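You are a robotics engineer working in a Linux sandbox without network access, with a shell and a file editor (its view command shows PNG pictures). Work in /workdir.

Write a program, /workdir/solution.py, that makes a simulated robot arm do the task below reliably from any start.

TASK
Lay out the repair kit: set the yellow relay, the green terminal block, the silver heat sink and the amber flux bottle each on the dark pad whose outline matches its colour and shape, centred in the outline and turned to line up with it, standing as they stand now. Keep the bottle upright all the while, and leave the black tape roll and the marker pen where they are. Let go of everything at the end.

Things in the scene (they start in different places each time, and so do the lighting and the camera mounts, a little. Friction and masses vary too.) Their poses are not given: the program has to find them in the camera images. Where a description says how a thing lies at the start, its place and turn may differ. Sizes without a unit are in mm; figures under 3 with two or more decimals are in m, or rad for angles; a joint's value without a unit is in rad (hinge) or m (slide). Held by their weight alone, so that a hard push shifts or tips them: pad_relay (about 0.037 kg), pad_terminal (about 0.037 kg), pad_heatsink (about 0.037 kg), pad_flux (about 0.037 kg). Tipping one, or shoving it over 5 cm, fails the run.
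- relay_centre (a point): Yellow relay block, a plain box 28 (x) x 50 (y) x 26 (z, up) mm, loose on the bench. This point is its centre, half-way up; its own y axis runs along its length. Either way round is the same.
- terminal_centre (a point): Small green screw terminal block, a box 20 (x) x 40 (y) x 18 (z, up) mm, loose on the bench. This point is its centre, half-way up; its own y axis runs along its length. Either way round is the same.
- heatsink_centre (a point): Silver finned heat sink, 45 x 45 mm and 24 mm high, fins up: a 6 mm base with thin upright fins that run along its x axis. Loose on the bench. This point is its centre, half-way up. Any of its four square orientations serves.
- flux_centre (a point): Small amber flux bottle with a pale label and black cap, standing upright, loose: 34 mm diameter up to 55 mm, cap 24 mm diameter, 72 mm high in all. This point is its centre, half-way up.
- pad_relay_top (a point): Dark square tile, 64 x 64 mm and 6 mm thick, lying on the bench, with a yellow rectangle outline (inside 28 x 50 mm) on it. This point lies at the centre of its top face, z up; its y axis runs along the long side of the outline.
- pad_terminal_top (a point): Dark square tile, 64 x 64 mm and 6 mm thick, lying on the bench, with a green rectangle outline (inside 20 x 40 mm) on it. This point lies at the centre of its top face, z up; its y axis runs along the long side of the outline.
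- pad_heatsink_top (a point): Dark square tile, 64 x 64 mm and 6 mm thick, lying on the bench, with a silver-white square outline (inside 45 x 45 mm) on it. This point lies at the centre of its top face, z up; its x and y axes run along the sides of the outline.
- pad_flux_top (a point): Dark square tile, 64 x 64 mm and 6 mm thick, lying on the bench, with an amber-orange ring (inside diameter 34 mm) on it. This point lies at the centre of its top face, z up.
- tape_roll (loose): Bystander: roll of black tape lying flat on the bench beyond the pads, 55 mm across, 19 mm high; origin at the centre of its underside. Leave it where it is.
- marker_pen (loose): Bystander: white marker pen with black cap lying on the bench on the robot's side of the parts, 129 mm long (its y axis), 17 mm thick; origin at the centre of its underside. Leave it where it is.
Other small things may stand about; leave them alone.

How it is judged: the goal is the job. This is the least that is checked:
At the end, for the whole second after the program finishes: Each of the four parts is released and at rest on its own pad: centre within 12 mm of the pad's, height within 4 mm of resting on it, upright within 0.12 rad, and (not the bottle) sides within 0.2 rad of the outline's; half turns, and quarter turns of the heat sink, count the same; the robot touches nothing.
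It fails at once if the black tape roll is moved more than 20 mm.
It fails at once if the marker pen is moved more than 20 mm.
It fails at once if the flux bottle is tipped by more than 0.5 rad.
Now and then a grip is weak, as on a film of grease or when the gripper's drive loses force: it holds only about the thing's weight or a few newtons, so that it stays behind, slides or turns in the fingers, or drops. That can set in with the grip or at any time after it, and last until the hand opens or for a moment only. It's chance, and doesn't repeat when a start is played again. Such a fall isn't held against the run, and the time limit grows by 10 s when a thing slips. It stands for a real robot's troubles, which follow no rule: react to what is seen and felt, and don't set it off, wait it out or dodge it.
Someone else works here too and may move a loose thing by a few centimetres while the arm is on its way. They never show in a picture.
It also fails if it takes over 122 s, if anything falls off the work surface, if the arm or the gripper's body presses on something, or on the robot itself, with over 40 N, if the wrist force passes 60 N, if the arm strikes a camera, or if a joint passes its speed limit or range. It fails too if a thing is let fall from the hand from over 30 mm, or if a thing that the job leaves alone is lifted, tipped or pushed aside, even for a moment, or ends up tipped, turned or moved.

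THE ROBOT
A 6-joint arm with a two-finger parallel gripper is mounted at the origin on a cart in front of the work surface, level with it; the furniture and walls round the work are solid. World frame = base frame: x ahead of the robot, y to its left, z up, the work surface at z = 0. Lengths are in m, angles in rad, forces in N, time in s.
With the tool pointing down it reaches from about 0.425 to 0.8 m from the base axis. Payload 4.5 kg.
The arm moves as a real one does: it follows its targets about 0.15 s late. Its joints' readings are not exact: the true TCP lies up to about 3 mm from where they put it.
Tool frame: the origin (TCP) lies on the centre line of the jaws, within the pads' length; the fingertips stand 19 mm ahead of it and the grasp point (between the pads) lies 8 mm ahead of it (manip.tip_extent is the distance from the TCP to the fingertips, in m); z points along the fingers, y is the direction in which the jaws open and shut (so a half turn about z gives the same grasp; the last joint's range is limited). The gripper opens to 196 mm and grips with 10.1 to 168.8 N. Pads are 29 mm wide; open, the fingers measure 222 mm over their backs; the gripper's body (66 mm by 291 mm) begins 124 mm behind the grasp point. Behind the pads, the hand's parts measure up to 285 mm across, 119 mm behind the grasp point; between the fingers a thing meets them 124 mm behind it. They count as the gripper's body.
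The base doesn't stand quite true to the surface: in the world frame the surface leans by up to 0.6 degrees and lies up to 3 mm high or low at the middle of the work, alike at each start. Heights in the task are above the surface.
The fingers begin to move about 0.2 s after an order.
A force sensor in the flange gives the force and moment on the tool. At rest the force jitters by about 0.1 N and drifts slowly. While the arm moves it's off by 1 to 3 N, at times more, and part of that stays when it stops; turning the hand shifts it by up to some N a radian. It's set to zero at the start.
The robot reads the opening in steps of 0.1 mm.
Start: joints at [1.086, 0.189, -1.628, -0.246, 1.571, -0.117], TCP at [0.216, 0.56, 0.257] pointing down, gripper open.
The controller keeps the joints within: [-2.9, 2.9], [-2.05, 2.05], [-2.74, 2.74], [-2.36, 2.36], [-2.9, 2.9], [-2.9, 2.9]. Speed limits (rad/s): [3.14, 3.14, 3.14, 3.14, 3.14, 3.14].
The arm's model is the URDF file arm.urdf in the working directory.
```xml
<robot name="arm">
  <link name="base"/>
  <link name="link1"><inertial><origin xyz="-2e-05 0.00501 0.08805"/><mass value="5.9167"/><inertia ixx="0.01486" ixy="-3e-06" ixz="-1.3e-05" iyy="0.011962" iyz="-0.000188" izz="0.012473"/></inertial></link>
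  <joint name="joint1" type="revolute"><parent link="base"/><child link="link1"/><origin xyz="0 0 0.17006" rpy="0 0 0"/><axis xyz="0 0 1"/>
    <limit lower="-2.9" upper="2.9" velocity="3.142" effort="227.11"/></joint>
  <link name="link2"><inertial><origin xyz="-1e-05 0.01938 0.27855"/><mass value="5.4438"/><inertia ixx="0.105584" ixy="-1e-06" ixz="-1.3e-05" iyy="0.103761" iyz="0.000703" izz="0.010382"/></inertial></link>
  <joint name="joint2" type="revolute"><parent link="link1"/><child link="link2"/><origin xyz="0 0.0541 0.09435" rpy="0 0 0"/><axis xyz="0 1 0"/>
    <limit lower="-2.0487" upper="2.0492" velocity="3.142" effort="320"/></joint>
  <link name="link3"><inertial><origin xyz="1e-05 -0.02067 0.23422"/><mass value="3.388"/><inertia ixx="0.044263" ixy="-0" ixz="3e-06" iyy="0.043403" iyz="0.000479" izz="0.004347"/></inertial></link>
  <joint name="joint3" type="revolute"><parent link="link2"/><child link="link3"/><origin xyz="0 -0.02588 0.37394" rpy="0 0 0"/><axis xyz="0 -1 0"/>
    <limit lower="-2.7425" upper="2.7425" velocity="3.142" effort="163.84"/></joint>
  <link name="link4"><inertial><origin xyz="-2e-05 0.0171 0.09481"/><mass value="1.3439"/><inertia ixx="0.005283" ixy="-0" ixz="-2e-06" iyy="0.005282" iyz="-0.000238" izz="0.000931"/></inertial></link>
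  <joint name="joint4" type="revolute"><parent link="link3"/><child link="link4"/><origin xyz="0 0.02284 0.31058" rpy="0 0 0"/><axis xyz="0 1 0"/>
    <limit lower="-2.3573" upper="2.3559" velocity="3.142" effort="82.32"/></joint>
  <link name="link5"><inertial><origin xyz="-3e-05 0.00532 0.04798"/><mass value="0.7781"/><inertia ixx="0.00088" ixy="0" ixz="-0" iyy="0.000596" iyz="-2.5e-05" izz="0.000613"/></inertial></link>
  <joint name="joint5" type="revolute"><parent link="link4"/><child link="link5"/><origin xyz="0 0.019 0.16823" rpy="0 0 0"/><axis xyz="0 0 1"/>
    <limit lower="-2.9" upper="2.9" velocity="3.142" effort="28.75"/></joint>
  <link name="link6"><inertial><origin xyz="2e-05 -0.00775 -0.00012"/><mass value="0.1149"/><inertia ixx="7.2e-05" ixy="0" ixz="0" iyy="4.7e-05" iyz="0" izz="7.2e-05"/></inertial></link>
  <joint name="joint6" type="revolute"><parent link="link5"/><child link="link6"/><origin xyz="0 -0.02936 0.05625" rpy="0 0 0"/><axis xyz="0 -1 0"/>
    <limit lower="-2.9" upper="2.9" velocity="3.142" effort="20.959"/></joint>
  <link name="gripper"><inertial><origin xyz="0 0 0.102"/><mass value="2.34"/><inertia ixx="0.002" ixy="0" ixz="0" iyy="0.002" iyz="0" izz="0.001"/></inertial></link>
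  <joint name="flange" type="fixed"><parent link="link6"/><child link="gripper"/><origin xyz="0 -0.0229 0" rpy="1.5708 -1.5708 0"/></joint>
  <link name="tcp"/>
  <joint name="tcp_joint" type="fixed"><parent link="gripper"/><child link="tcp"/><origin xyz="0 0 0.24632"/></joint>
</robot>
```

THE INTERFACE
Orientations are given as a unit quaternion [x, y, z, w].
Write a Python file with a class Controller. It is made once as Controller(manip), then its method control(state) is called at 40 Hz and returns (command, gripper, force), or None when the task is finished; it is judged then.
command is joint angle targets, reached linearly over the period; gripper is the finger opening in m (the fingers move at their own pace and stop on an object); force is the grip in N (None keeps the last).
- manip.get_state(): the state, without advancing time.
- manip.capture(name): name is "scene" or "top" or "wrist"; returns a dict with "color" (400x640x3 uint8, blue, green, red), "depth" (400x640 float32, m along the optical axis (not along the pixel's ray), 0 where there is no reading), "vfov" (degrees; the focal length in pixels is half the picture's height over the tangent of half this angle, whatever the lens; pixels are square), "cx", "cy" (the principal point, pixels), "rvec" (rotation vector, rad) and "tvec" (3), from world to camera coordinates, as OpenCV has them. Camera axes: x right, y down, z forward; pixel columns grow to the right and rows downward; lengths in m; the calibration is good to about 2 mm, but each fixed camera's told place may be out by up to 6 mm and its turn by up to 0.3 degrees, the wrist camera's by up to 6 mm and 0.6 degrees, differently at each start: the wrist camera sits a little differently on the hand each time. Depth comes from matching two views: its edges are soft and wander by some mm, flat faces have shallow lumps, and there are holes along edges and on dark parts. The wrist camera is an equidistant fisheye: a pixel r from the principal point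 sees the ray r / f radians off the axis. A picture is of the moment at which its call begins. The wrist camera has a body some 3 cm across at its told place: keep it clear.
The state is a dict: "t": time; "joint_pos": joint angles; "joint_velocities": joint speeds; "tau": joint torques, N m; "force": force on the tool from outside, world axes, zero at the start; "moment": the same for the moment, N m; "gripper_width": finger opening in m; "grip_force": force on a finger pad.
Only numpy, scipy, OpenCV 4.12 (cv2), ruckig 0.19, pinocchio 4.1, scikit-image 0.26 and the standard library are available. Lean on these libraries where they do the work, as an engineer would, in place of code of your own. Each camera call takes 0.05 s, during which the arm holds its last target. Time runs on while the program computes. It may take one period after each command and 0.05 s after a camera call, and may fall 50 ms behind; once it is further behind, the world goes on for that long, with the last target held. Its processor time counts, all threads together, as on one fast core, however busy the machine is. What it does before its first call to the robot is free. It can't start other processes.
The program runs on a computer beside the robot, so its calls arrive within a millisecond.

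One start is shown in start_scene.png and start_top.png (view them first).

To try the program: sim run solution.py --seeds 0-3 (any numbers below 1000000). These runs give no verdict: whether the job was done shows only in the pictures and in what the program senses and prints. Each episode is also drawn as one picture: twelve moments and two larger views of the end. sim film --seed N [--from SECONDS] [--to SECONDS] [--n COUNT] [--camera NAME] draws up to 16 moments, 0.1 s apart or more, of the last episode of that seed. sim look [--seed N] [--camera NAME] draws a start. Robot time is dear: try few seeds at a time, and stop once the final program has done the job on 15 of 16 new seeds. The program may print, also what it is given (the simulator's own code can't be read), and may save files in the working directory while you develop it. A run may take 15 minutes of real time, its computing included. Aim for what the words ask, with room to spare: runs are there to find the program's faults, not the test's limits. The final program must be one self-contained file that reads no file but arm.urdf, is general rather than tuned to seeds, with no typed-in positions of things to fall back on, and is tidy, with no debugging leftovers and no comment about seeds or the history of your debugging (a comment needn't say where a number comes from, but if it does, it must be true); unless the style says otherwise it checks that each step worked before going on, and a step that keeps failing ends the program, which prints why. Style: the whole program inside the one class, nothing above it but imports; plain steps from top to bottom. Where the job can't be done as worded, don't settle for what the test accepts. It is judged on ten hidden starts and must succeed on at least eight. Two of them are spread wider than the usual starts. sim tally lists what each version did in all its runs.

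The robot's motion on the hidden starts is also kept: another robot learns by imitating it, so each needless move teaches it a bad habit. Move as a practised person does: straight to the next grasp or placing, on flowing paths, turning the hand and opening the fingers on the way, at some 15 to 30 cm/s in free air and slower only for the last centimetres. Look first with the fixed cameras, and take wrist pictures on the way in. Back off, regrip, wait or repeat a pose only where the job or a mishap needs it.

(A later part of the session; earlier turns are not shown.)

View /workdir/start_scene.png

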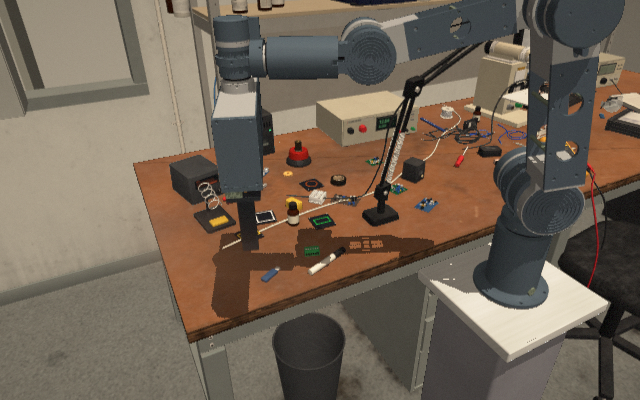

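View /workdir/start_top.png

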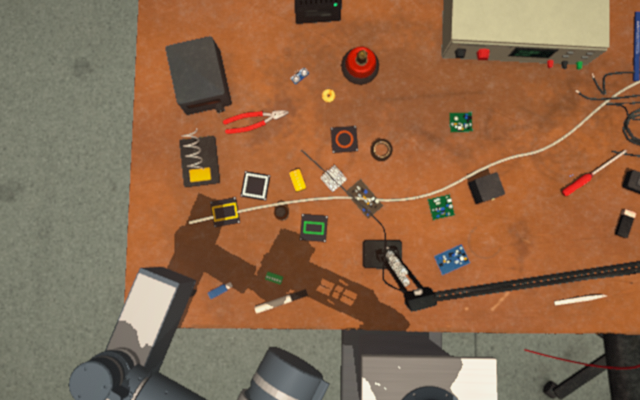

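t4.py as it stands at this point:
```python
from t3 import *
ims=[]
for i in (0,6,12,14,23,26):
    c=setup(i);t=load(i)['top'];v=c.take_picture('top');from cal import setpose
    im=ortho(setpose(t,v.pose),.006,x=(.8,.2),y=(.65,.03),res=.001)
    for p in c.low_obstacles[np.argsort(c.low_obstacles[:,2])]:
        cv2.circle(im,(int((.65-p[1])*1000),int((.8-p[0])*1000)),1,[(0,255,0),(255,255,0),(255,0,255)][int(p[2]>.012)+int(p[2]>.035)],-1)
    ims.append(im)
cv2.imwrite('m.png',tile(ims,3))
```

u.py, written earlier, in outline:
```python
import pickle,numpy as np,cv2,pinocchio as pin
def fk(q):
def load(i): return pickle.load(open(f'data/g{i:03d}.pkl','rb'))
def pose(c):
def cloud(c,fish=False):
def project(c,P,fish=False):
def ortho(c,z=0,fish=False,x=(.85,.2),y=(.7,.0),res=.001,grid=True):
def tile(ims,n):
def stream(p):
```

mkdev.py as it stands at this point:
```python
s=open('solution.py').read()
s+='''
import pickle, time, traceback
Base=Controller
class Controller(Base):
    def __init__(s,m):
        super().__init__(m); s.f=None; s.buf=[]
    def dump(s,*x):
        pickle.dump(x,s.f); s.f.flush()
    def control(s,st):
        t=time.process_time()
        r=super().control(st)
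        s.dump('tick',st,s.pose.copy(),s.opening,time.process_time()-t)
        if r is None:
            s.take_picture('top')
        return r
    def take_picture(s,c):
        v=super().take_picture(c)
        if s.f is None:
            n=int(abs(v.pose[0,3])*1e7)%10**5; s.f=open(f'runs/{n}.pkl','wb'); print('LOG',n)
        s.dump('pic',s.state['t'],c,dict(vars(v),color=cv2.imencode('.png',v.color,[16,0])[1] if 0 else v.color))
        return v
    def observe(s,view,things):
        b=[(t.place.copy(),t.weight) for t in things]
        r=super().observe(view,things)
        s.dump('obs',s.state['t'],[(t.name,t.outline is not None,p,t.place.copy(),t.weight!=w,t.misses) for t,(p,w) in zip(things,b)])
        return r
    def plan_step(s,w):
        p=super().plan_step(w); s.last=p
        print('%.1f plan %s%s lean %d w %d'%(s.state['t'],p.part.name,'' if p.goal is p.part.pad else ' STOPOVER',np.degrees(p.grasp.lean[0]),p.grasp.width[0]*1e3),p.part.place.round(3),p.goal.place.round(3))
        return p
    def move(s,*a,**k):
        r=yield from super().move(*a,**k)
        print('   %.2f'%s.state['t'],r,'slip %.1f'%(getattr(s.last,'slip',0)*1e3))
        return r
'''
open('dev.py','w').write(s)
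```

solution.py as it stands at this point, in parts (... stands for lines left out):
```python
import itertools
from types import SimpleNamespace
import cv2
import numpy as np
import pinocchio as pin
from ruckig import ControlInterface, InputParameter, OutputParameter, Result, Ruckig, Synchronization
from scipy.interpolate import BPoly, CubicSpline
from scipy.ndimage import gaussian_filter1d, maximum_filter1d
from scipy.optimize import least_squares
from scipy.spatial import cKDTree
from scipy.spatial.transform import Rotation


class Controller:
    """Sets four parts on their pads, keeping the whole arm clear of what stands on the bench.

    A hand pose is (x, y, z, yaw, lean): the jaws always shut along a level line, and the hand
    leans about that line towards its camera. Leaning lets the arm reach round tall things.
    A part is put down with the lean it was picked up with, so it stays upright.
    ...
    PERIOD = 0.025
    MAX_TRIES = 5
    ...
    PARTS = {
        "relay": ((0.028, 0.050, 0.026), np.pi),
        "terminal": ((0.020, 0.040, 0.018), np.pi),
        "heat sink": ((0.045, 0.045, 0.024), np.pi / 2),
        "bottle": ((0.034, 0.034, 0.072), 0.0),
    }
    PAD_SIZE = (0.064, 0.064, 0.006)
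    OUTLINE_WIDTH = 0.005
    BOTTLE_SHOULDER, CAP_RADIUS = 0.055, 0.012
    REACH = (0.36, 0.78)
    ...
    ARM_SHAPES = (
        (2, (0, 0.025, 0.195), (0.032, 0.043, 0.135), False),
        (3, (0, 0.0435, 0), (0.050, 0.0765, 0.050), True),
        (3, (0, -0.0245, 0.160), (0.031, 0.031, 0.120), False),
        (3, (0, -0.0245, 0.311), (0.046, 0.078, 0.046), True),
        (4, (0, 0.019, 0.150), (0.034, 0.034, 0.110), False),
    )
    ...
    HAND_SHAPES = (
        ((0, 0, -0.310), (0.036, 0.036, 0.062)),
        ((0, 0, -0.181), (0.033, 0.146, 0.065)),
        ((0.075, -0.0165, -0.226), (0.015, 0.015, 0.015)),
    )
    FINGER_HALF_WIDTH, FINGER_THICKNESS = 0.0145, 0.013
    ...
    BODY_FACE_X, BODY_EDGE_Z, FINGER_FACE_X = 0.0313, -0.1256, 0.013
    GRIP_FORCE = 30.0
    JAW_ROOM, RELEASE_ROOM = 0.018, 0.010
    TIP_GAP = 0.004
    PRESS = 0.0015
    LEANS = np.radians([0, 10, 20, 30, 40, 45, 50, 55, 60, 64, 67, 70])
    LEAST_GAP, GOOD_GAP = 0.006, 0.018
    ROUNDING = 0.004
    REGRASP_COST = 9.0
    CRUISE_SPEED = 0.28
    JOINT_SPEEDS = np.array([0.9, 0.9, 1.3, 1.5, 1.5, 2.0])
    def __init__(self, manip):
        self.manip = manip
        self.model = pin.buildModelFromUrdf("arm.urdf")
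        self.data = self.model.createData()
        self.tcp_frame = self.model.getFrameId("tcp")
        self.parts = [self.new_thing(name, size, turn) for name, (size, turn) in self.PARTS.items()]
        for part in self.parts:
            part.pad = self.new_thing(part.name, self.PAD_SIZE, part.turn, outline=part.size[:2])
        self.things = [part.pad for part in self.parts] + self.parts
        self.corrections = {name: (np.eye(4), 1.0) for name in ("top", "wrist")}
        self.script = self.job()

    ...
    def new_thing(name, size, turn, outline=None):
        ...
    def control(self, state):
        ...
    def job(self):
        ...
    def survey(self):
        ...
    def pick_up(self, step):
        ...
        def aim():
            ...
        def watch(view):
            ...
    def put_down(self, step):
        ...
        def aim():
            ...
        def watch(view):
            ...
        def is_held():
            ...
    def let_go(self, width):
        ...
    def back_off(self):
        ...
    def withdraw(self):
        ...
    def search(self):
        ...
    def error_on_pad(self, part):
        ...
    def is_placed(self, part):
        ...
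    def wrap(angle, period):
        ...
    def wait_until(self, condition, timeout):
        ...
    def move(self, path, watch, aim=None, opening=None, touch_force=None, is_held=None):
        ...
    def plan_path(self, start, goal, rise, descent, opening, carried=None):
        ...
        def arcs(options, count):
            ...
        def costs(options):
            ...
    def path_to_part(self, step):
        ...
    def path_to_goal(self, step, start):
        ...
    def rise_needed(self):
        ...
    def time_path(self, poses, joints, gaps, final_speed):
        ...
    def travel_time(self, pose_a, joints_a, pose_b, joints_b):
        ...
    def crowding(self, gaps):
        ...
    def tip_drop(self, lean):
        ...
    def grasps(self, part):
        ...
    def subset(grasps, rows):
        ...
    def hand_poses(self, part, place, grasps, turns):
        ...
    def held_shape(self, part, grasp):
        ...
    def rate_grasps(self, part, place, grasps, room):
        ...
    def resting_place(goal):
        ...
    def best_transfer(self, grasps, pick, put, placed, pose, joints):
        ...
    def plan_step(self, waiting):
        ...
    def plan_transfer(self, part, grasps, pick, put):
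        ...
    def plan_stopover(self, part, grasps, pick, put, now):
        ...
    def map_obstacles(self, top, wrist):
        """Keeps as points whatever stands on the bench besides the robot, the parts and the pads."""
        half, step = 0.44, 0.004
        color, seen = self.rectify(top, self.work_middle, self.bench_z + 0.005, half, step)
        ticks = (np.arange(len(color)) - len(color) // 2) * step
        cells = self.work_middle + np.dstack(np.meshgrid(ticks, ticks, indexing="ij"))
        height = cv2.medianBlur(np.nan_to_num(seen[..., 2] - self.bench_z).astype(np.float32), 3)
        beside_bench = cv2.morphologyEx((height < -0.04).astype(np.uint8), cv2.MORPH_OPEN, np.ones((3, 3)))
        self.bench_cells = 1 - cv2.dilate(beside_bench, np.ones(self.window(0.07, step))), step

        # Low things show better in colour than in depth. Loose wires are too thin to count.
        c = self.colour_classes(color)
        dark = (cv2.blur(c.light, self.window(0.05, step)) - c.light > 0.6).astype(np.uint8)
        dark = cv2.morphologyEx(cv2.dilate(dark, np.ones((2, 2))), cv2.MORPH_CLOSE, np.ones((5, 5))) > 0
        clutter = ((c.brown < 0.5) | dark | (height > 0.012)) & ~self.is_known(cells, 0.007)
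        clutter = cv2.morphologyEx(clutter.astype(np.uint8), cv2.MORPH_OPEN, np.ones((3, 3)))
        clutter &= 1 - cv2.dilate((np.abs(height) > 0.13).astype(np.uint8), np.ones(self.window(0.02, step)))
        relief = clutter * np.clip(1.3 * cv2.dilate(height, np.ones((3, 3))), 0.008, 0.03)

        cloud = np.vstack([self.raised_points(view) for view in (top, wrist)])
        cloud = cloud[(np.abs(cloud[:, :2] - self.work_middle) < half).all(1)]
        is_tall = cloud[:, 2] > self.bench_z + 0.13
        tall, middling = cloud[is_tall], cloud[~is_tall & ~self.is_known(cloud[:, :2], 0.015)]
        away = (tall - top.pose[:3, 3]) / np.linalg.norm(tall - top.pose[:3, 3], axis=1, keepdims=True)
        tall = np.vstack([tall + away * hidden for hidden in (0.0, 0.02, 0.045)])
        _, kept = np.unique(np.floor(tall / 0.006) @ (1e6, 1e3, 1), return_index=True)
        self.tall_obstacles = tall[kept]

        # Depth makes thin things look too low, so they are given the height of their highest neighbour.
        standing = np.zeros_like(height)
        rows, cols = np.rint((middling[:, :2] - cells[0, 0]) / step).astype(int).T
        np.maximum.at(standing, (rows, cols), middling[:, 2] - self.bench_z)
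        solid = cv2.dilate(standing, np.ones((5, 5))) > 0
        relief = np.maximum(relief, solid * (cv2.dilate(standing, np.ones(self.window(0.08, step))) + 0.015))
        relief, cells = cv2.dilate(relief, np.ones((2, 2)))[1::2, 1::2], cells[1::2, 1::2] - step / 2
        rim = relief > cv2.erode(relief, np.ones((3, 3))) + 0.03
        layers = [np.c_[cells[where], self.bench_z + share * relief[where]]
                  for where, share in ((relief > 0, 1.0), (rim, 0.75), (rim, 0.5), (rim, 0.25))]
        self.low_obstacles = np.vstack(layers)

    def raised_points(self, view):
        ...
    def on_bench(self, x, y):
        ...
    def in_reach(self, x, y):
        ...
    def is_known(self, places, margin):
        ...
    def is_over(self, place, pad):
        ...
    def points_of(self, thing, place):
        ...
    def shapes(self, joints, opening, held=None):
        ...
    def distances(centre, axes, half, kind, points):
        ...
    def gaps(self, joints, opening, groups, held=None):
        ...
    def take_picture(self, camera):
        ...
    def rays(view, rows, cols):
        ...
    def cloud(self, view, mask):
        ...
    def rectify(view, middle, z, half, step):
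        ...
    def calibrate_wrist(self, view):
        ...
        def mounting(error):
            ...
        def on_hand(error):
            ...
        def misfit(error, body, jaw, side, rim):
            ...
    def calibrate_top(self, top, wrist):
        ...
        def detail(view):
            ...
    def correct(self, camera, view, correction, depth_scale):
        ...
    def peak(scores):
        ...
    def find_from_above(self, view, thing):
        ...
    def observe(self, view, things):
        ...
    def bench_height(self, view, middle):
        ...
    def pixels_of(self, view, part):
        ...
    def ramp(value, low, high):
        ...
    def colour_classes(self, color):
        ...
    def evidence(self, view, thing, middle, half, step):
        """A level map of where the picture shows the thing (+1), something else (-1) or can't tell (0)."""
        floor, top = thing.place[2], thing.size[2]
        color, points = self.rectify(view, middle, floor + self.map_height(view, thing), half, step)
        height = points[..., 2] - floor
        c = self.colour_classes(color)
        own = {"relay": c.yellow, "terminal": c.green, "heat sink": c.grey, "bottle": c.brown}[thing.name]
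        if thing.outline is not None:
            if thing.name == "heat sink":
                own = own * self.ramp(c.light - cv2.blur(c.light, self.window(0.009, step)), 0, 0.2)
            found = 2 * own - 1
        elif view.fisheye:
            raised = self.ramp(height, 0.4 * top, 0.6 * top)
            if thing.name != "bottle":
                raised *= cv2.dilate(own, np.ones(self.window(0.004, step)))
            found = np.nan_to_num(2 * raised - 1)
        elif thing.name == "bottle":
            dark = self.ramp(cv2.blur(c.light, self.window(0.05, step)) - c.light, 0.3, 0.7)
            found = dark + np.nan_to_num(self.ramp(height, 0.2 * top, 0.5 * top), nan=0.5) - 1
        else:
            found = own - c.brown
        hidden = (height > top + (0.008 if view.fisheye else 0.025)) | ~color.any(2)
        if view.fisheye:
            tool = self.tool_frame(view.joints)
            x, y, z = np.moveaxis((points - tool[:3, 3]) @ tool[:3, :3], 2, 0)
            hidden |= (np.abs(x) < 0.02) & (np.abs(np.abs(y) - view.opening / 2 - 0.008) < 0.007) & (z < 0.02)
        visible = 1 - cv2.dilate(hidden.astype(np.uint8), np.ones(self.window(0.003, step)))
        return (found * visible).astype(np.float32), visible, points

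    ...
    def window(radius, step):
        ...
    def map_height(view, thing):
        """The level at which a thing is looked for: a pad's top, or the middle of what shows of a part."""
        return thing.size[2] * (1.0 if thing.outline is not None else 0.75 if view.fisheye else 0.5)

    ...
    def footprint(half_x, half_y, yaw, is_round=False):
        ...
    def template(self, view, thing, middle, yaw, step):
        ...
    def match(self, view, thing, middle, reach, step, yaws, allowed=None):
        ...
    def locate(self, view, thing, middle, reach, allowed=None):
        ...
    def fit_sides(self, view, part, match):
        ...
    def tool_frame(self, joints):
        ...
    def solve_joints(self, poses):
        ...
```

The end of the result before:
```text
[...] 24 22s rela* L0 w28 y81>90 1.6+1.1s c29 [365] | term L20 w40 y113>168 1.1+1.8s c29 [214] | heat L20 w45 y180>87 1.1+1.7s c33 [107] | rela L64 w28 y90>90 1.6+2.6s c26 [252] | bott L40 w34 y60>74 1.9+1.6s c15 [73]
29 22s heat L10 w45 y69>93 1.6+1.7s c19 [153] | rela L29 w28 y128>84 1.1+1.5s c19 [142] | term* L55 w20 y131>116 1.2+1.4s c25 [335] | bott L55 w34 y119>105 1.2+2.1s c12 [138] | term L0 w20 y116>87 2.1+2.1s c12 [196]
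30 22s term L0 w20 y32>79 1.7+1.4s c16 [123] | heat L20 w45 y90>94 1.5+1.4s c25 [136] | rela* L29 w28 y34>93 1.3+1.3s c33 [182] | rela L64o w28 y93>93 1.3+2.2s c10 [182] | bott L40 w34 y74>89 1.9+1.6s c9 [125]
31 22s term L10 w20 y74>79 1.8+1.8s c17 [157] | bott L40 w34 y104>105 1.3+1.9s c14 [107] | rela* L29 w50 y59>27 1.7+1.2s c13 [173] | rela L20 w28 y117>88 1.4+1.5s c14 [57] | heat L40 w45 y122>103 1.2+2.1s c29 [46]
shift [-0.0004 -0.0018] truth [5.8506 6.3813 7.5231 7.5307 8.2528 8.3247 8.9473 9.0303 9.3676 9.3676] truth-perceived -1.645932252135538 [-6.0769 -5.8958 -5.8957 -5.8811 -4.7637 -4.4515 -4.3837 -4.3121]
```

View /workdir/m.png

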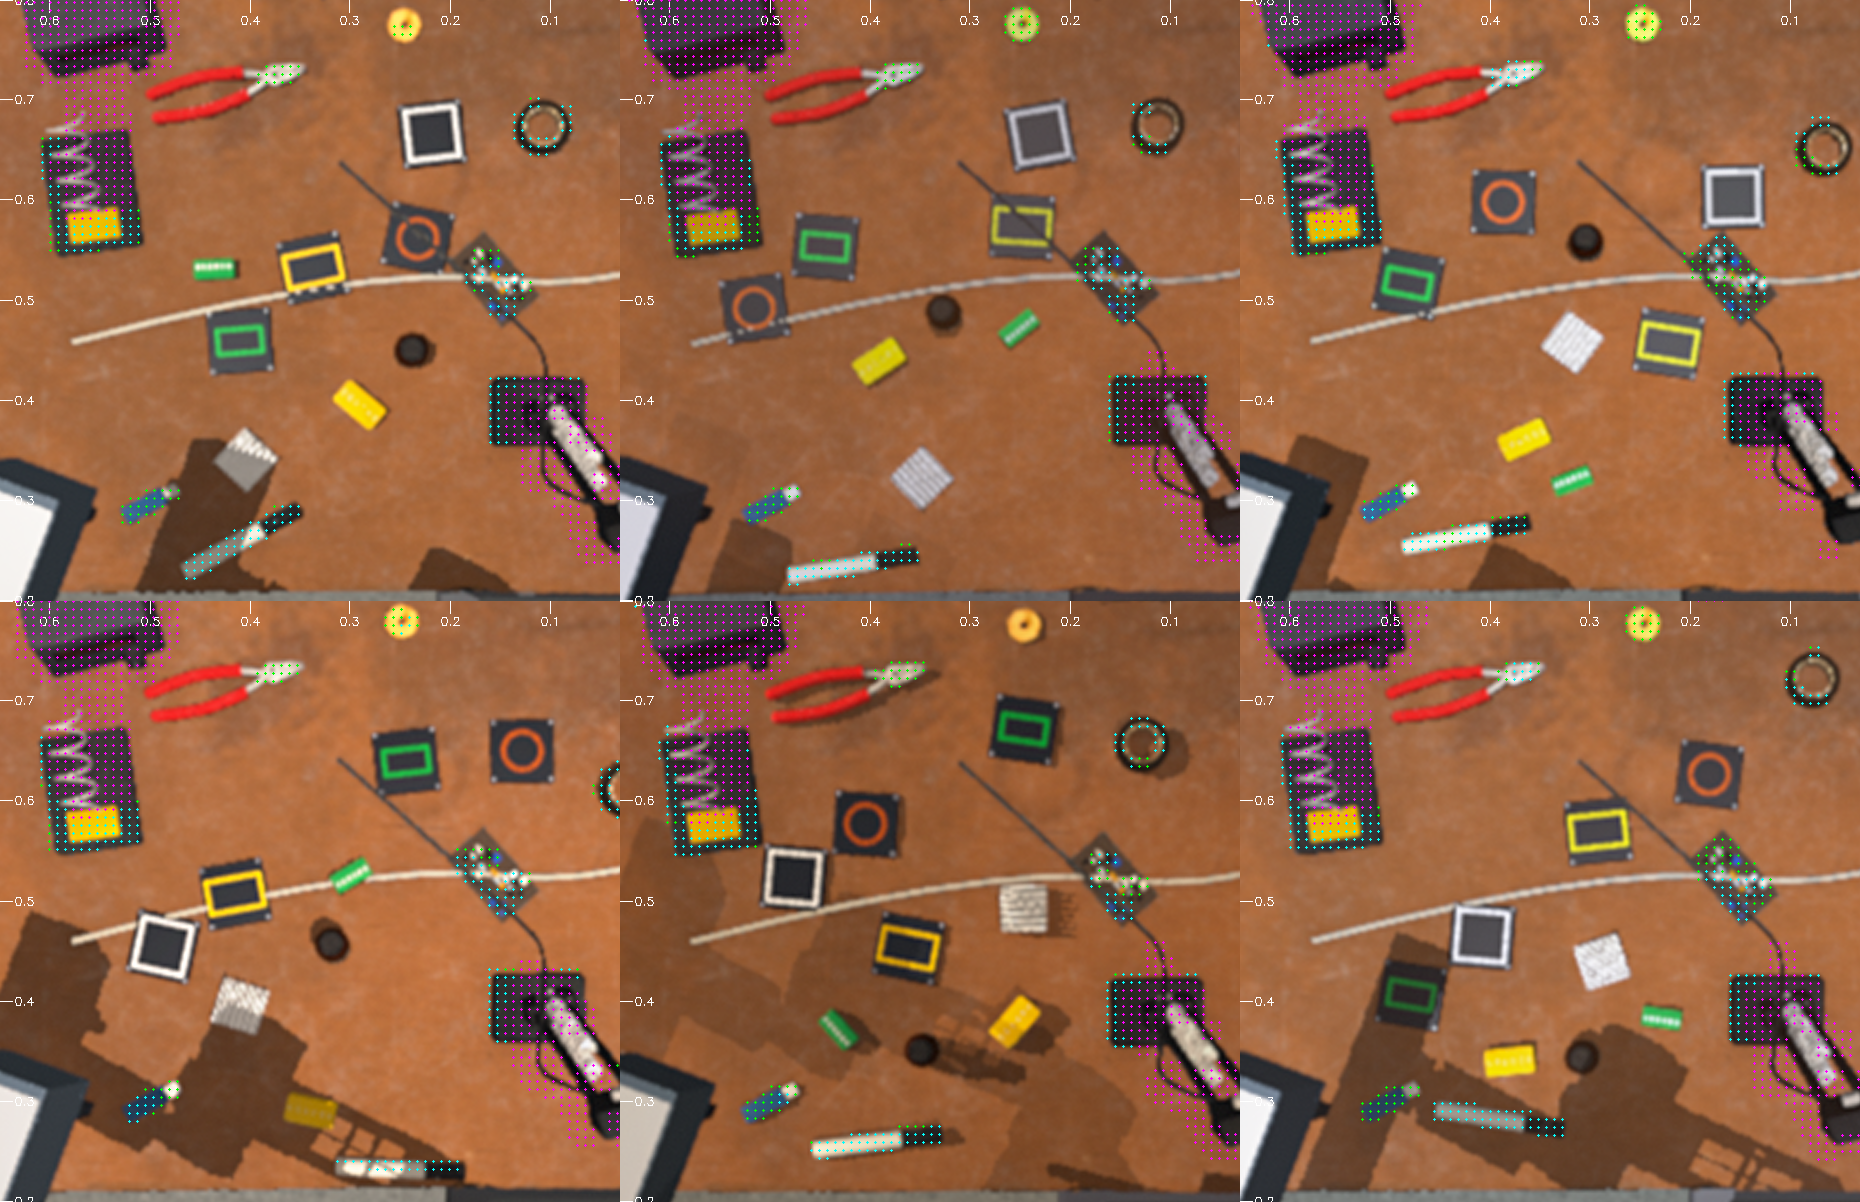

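```bash
cd /workdir; export OMP_NUM_THREADS=1 OPENBLAS_NUM_THREADS=1; python3 - <<'E'
s=open('solution.py').read()
a=s.index("        c = self.colour_classes(color)\n        dark = (cv2");b=s.index("        clutter = cv2.morphologyEx(clutter.astype")
s=s[:a]+'''        clutter = (self.colour_classes(color).brown < 0.7) | (height > 0.012)
        clutter = remove_small_holes(clutter & ~self.is_known(cells, 0.007), max_size=100)
'''+s[b:]
s=s.replace("import Rotation\n","import Rotation\nfrom skimage.morphology import remove_small_holes\n")
open('solution.py','w').write(s)
E
python3 t4.py; python3 mkdev.py; sim run dev.py --seeds 0-3
```

```text
seed 0: stopped at 3.86 s: the program stopped with an error, or used up its computing time (3.86 s, 0.51 s of it while the program computed)
  peaks (forces smoothed over 0.04 s; joint_speed as a share of its limit): {'wrist_N': 3.57, 'joint_speed': 0.34}
  printed:
    Traceback (most recent call last):
      File "/workdir/dev.py", line 1023, in control
        r=super().control(st)
      File "/workdir/dev.py", line 89, in control
        next(self.script)
        ~~~~^^^^^^^^^^^^^
      File "/workdir/dev.py", line 115, in job
        yield from self.put_down(step)
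      File "/workdir/dev.py", line 181, in put_down
        outcome = yield from self.move(step.path, watch, aim, touch_force=3.5, is_held=is_held)
                  ^^^^^^^^^^^^^^^^^^^^^^^^^^^^^^^^^^^^^^^^^^^^^^^^^^^^^^^^^^^^^^^^^^^^^^^^^^^^^
      File "/workdir/dev.py", line 1044, in move
        r=yield from super().move(*a,**k)
          ^^^^^^^^^^^^^^^^^^^^^^^^^^^^^^^
      File "/workdir/dev.py", line 268, in move
        if watch(self.take_picture("wrist")) is False:
           ~~~~~^^^^^^^^^^^^^^^^^^^^^^^^^^^^
      File "/workdir/dev.py", line 173, in watch
        self.observe(view, [part.pad] + [other for other in self.parts if other is not part])
        ~~~~~~~~~~~~^^^^^^^^^^^^^^^^^^^^^^^^^^^^^^^^^^^^^^^^^^^^^^^^^^^^^^^^^^^^^^^^^^^^^^^^^
      File "/workdir/dev.py", line 1036, in observe
        r=super().observe(view,things)
      File "/workdir/dev.py", line 801, in observe
        if thing.outline and any(self.is_over(part.place, thing) for part in self.parts):
           ^^^^^^^^^^^^^
    ValueError: The truth value of an array with more than one element is ambiguous. Use a.any() or a.all()
    LOG 93575
    0.0 plan heat sink lean 50 w 45 [ 0.341  0.404 -0.     0.816] [ 0.667  0.219 -0.     0.114]
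       2.51 arrived slip 0.0
seed 1: stopped at 2.23 s: the program stopped with an error, or used up its computing time (2.23 s, 0.55 s of it while the program computed)
  peaks (forces smoothed over 0.04 s; joint_speed as a share of its limit): {'wrist_N': 2.37, 'joint_speed': 0.25}
  printed:
    Traceback (most recent call last):
      File "/workdir/dev.py", line 1023, in control
        r=super().control(st)
      File "/workdir/dev.py", line 89, in control
        next(self.script)
        ~~~~^^^^^^^^^^^^^
      File "/workdir/dev.py", line 114, in job
        if (yield from self.pick_up(step)):
            ^^^^^^^^^^^^^^^^^^^^^^^^^^^^^
      File "/workdir/dev.py", line 144, in pick_up
        outcome = yield from self.move(step.path, watch, aim, opening=width + self.JAW_ROOM, touch_force=8.0)
                  ^^^^^^^^^^^^^^^^^^^^^^^^^^^^^^^^^^^^^^^^^^^^^^^^^^^^^^^^^^^^^^^^^^^^^^^^^^^^^^^^^^^^^^^^^^^
      File "/workdir/dev.py", line 1044, in move
        r=yield from super().move(*a,**k)
          ^^^^^^^^^^^^^^^^^^^^^^^^^^^^^^^
      File "/workdir/dev.py", line 268, in move
        if watch(self.take_picture("wrist")) is False:
           ~~~~~^^^^^^^^^^^^^^^^^^^^^^^^^^^^
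      File "/workdir/dev.py", line 141, in watch
        self.observe(view, [part, part.pad] + [other for other in self.parts if other is not part])
        ~~~~~~~~~~~~^^^^^^^^^^^^^^^^^^^^^^^^^^^^^^^^^^^^^^^^^^^^^^^^^^^^^^^^^^^^^^^^^^^^^^^^^^^^^^^
      File "/workdir/dev.py", line 1036, in observe
        r=super().observe(view,things)
      File "/workdir/dev.py", line 801, in observe
        if thing.outline and any(self.is_over(part.place, thing) for part in self.parts):
           ^^^^^^^^^^^^^
    ValueError: The truth value of an array with more than one element is ambiguous. Use a.any() or a.all()
    LOG 91192
    0.0 plan heat sink lean 10 w 45 [0.327 0.395 0.    0.09 ] [0.567 0.345 0.    0.014]
seed 2: stopped at 1.81 s: the program stopped with an error, or used up its computing time (1.81 s, 0.46 s of it while the program computed)
  peaks (forces smoothed over 0.04 s; joint_speed as a share of its limit): {'wrist_N': 2.9, 'joint_speed': 0.19}; upsets: ['relay was moved 19 mm at 1.6 s']
  printed:
    Traceback (most recent call last):
      File "/workdir/dev.py", line 1023, in control
        r=super().control(st)
      File "/workdir/dev.py", line 89, in control
        next(self.script)
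        ~~~~^^^^^^^^^^^^^
      File "/workdir/dev.py", line 114, in job
        if (yield from self.pick_up(step)):
            ^^^^^^^^^^^^^^^^^^^^^^^^^^^^^
      File "/workdir/dev.py", line 144, in pick_up
        outcome = yield from self.move(step.path, watch, aim, opening=width + self.JAW_ROOM, touch_force=8.0)
                  ^^^^^^^^^^^^^^^^^^^^^^^^^^^^^^^^^^^^^^^^^^^^^^^^^^^^^^^^^^^^^^^^^^^^^^^^^^^^^^^^^^^^^^^^^^^
      File "/workdir/dev.py", line 1044, in move
        r=yield from super().move(*a,**k)
          ^^^^^^^^^^^^^^^^^^^^^^^^^^^^^^^
      File "/workdir/dev.py", line 268, in move
        if watch(self.take_picture("wrist")) is False:
           ~~~~~^^^^^^^^^^^^^^^^^^^^^^^^^^^^
      File "/workdir/dev.py", line 141, in watch
        self.observe(view, [part, part.pad] + [other for other in self.parts if other is not part])
        ~~~~~~~~~~~~^^^^^^^^^^^^^^^^^^^^^^^^^^^^^^^^^^^^^^^^^^^^^^^^^^^^^^^^^^^^^^^^^^^^^^^^^^^^^^^
      File "/workdir/dev.py", line 1036, in observe
        r=super().observe(view,things)
      File "/workdir/dev.py", line 801, in observe
        if thing.outline and any(self.is_over(part.place, thing) for part in self.parts):
           ^^^^^^^^^^^^^
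    ValueError: The truth value of an array with more than one element is ambiguous. Use a.any() or a.all()
    LOG 54848
    0.0 plan terminal lean 29 w 20 [ 0.312  0.373 -0.002  1.827] [ 6.120e-01  3.390e-01 -2.000e-03  2.912e+00]
seed 3: stopped at 1.72 s: the program stopped with an error, or used up its computing time (1.72 s, 0.42 s of it while the program computed)
  peaks (forces smoothed over 0.04 s; joint_speed as a share of its limit): {'wrist_N': 2.8, 'joint_speed': 0.14}; upsets: ['relay was moved 25 mm at 1.5 s']
  printed:
    Traceback (most recent call last):
      File "/workdir/dev.py", line 1023, in control
        r=super().control(st)
      File "/workdir/dev.py", line 89, in control
        next(self.script)
        ~~~~^^^^^^^^^^^^^
      File "/workdir/dev.py", line 114, in job
        if (yield from self.pick_up(step)):
            ^^^^^^^^^^^^^^^^^^^^^^^^^^^^^
      File "/workdir/dev.py", line 144, in pick_up
        outcome = yield from self.move(step.path, watch, aim, opening=width + self.JAW_ROOM, touch_force=8.0)
                  ^^^^^^^^^^^^^^^^^^^^^^^^^^^^^^^^^^^^^^^^^^^^^^^^^^^^^^^^^^^^^^^^^^^^^^^^^^^^^^^^^^^^^^^^^^^
      File "/workdir/dev.py", line 1044, in move
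        r=yield from super().move(*a,**k)
          ^^^^^^^^^^^^^^^^^^^^^^^^^^^^^^^
      File "/workdir/dev.py", line 268, in move
        if watch(self.take_picture("wrist")) is False:
           ~~~~~^^^^^^^^^^^^^^^^^^^^^^^^^^^^
      File "/workdir/dev.py", line 141, in watch
        self.observe(view, [part, part.pad] + [other for other in self.parts if other is not part])
        ~~~~~~~~~~~~^^^^^^^^^^^^^^^^^^^^^^^^^^^^^^^^^^^^^^^^^^^^^^^^^^^^^^^^^^^^^^^^^^^^^^^^^^^^^^^
      File "/workdir/dev.py", line 1036, in observe
        r=super().observe(view,things)
      File "/workdir/dev.py", line 801, in observe
        if thing.outline and any(self.is_over(part.place, thing) for part in self.parts):
           ^^^^^^^^^^^^^
    ValueError: The truth value of an array with more than one element is ambiguous. Use a.any() or a.all()
    LOG 7186
    0.0 plan bottle lean 10 w 34 [ 0.377  0.474 -0.     0.   ] [ 0.458  0.4   -0.     0.   ]
seed 0 drawn, picture: /workdir/pics/film_39_0.png
seed 1 drawn, picture: /workdir/pics/film_39_1.png
seed 2 drawn, picture: /workdir/pics/film_39_2.png
seed 3 drawn, picture: /workdir/pics/film_39_3.png
4 run
```

```bash
cd /workdir; export OMP_NUM_THREADS=1 OPENBLAS_NUM_THREADS=1; sed -i 's/outline=part.size\[:2\]/outline=tuple(part.size[:2])/; s/thing.outline is not None/thing.outline/' solution.py; wc solution.py; grep -n "    def " solution.py | awk '{print $3}' | cut -d'(' -f1 | sort | uniq -d;  python3 mkdev.py; rm runs/*; sim run dev.py --seeds 0
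```

```text
 1012  6328 56976 solution.py
aim
watch
seed 0: ran (19.78 s, 0.68 s of it while the program computed)
  peaks (forces smoothed over 0.04 s; joint_speed as a share of its limit): {'wrist_N': 7.49, 'joint_speed': 0.52}
  printed:
    LOG 93575
    0.0 plan heat sink lean 50 w 45 [ 0.341  0.404 -0.     0.816] [ 0.667  0.219 -0.     0.114]
       2.45 arrived slip 0.0
       5.35 touched slip 1.1
    5.4 plan bottle lean 40 w 34 [ 0.453  0.242 -0.     0.   ] [ 0.562  0.233 -0.     0.   ]
       7.57 arrived slip 0.0
       9.57 touched slip 1.0
    9.6 plan relay lean 29 w 28 [4.00e-01 2.92e-01 1.00e-03 2.39e+00] [ 0.533  0.337 -0.     0.205]
       11.67 arrived slip 0.0
       13.79 touched slip 1.1
    13.8 plan terminal lean 0 w 20 [0.535 0.437 0.001 0.033] [ 0.46   0.411 -0.     0.078]
       15.44 arrived slip 0.0
       17.27 touched slip 1.1
       18.43 arrived slip 1.1
    The relay is on its pad, 0.8 mm and 0.00 rad off.
    The terminal is on its pad, 0.4 mm and 0.02 rad off.
    The heat sink is on its pad, 1.6 mm and 0.02 rad off.
    The bottle is on its pad, 1.1 mm and 0.00 rad off.
seed 0 drawn, picture: /workdir/pics/film_40_0.png
1 run
```

View /workdir/pics/film_40_0.png

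```bash
cd /workdir; cat > an.py <<'E'
from u import *
import sys,truth
def ticks(n): 
    L=stream(f'runs/{n}.pkl');return L,[x for x in L if x[0]=='tick']
def graph(n,t0=0,t1=99):
    L,T=ticks(n);t=np.array([x[1]['t'] for x in T]);q=np.array([x[1]['joint_pos'] for x in T]);p=np.array([fk(x)[:3,3] for x in q])
    qd=np.array([x[1]['joint_velocities'] for x in T]);v=np.array([np.linalg.norm(pin.computeFrameJacobian(model,data,a,TCP)[:3]@b) for a,b in zip(q,qd)])
    t1=min(t1,t[-1]);W=1900
    rows=[('speed',v,0,.4),('z',p[:,2],0,.2),('jointspeed',abs(qd).max(1),0,2),('Fz',[x[1]['force'][2] for x in T],-12,12),('width',[x[1]['gripper_width'] for x in T],0,.08),('grip',[x[1]['grip_force'] for x in T],0,60),('lamp',[truth.clr(x) for x in q],0,.04)]
    out=[]
    for name,y,a,b in rows:
        im=np.full((130,W,3),255,'u1')
        for k in range(int(t0),int(t1)+1): x=int((k-t0)/(t1-t0)*W);cv2.line(im,(x,0),(x,130),(220,220,220));cv2.putText(im,str(k),(x,125),0,.35,0)
        for k in range(4): cv2.line(im,(0,int(k*32.5)),(W,int(k*32.5)),(220,220,220) if k else (0,0,0))
        for x in L:
            if x[0]=='pic': cv2.circle(im,(int((x[1]-t0)/(t1-t0)*W),4),2,(0,0,255),-1)
        cv2.polylines(im,[np.int32(np.c_[(t-t0)/(t1-t0)*W,130-(np.array(y)-a)/(b-a)*130])],0,(200,0,0));cv2.putText(im,f'{name} {a}..{b}',(5,22),0,.5,(0,120,0));out.append(im)
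    cv2.imwrite('m.png',np.vstack(out))
def obs(n,t0=0,t1=99):
    for x in stream(f'runs/{n}.pkl'):
        if x[0]=='obs' and t0<=x[1]<=t1: print('%.2f'%x[1],' '.join('%s%s(%s)'%(a[:4],'P'*b,('%.1f %.1f %.1f %.0f'%(*((d-c)[:3]*1e3),np.degrees(d[3]-c[3]))) if e else 'miss%d'%m) for a,b,c,d,e,m in x[2] if e or m))
def pics(n,t0,t1,k=4):
    ims=[]
    for x in stream(f'runs/{n}.pkl'):
        if x[0]=='pic' and t0<=x[1]<=t1:
            im=x[3]['color'][60:300,120:520].copy() if x[2]=='wrist' else x[3]['color'][80:320,120:520].copy();cv2.putText(im,'%.2f'%x[1],(5,232),0,.6,(255,255,255));ims.append(im)
    cv2.imwrite('m2.png',tile(ims,k))
E
python3 -c "
from an import *
graph(93575);obs(93575)"
```

View /workdir/m.png

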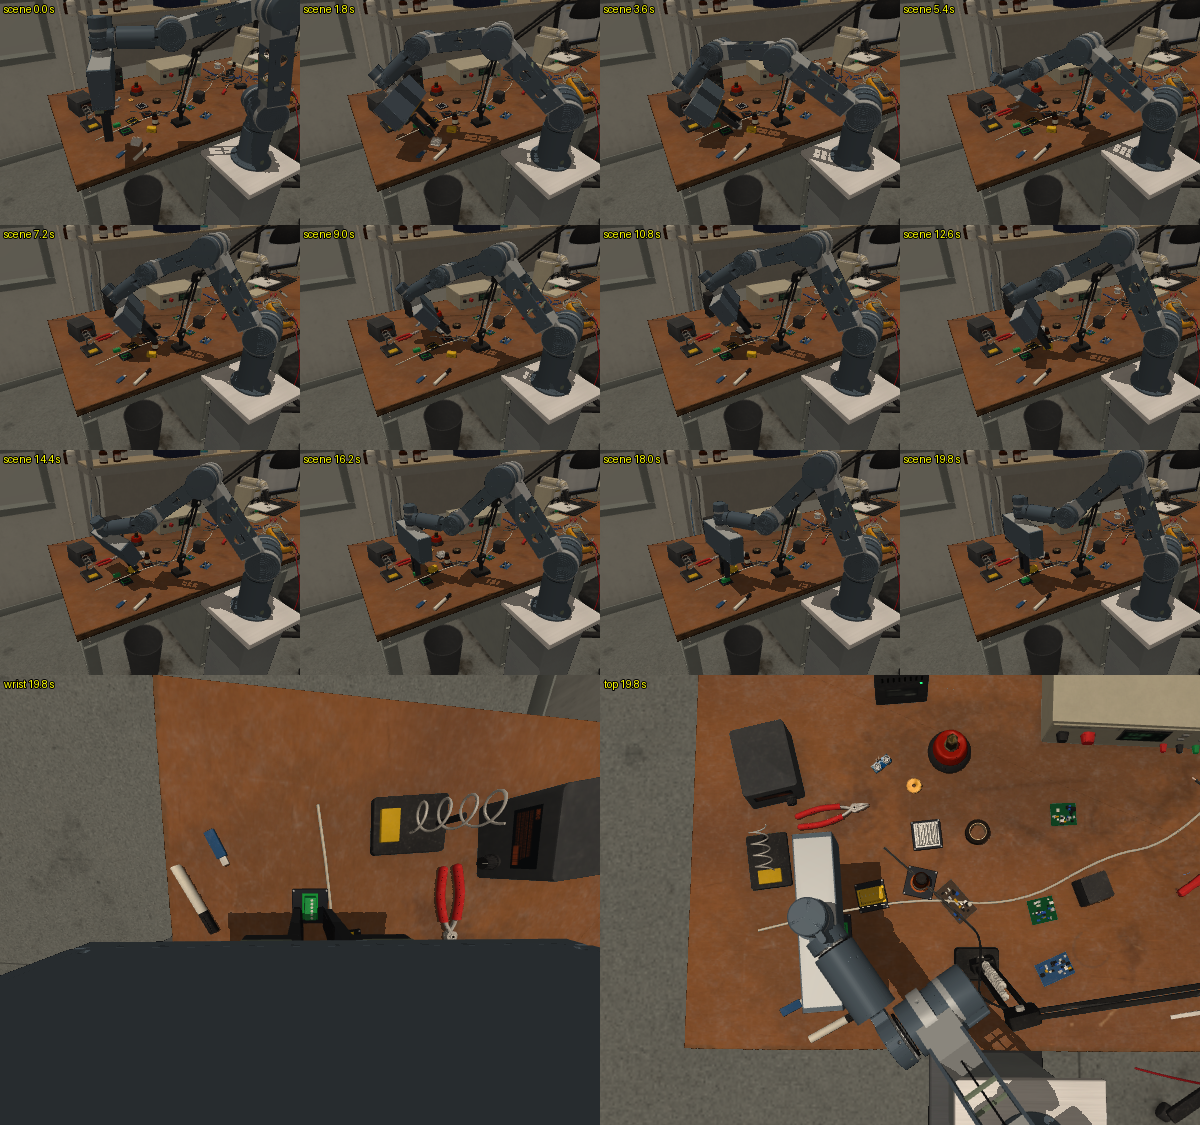

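```text
1.02 
1.38 
1.73 heat(1.8 1.3 1.3 0) rela(1.0 1.8 1.3 2) term(2.2 0.2 1.3 2)
2.08 heat(0.2 0.3 -0.2 -0) rela(0.5 -0.2 0.0 1) term(0.3 0.2 -0.2 -1) bott(4.2 28.8 1.3 0)
3.40 rela(0.2 -0.2 -0.1 1) term(0.2 -0.1 -0.1 -0)
3.75 heatP(2.6 0.0 1.1 -1) term(0.7 0.3 -0.1 -1)
4.10 heatP(0.3 0.5 -0.3 0) rela(1.0 0.4 -0.6 -2) term(0.4 0.5 -0.3 -1)
4.45 heatP(0.4 0.4 -0.3 -0) rela(0.5 0.4 -0.4 -2) bott(0.1 -26.3 -1.3 0)
4.80 rela(0.1 -0.1 -0.0 -3) bott(0.1 0.0 -0.1 0)
6.17 bott(-0.1 0.1 -0.0 0) bottP(4.1 1.5 0.2 0) rela(0.4 0.1 -0.1 0) heat(0.2 0.2 -0.1 -0)
6.52 bott(0.3 -0.3 0.3 0) bottP(0.0 -0.3 0.3 0) rela(0.3 0.2 0.2 0) heat(-0.3 -0.1 0.2 0)
6.87 bott(-0.3 -0.2 0.5 0) bottP(-0.1 -0.3 0.4 0) rela(-0.2 -0.4 0.5 -1) heat(-0.2 -0.5 0.3 1)
7.22 bott(0.2 -0.4 0.2 0) bottP(-0.1 -0.4 0.2 0) rela(-0.1 -0.3 0.2 1) heat(0.1 -0.4 0.2 -0)
8.29 bottP(-0.0 -0.2 0.0 0) rela(0.1 -0.3 0.1 0) heat(-0.4 -0.2 0.1 0)
8.64 bottP(-0.0 0.0 -0.1 0) rela(0.0 0.1 -0.1 -1) heat(0.2 0.0 -0.1 -0)
8.99 bottP(-0.0 0.1 -0.1 0) rela(0.2 0.2 -0.1 -1) heat(0.5 0.3 -0.2 -0)
10.24 rela(-0.0 0.1 -0.2 -0) relaP(4.1 1.1 0.7 -0) heat(-0.1 0.0 -0.0 -0) bott(0.2 -0.2 -0.3 0)
10.59 rela(0.1 0.1 0.0 0) relaP(0.1 0.0 0.1 0) heat(-0.0 -0.0 0.1 -0) bott(0.2 0.2 0.2 0)
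10.94 rela(-0.6 -0.4 0.3 1) relaP(-0.1 -0.3 0.2 -0) heat(-0.3 -0.1 0.1 1) bott(-0.3 -0.4 0.1 0)
11.29 rela(-0.1 -0.1 0.2 2) relaP(-0.3 -0.4 0.2 0) heat(-0.2 -0.2 0.1 0) bott(0.0 -0.3 0.1 0)
12.47 relaP(-0.1 -0.2 0.0 -0) heat(-0.5 -0.2 0.0 0) bott(-0.5 -0.2 0.0 0)
12.82 relaP(-0.1 0.0 -0.1 -0) term(-0.0 -0.1 0.2 1) heat(-0.1 -0.1 -0.2 -0)
13.17 term(-0.2 0.1 0.0 0)
14.39 term(0.1 0.1 -0.1 0) termP(3.8 0.9 0.8 -0) rela(-0.1 -0.6 -0.5 1)
14.74 term(-0.1 0.0 0.0 0) termP(-0.1 0.0 0.1 0) rela(0.1 -0.2 0.0 -1)
15.09 term(-0.3 -0.1 -0.1 1) termP(-0.1 -0.1 -0.0 -0)
16.37 termP(-0.1 -0.1 -0.0 0)
16.72 
17.88 term(0.2 -0.3 -0.1 1)
18.26 term(0.0 0.6 0.1 0)
```

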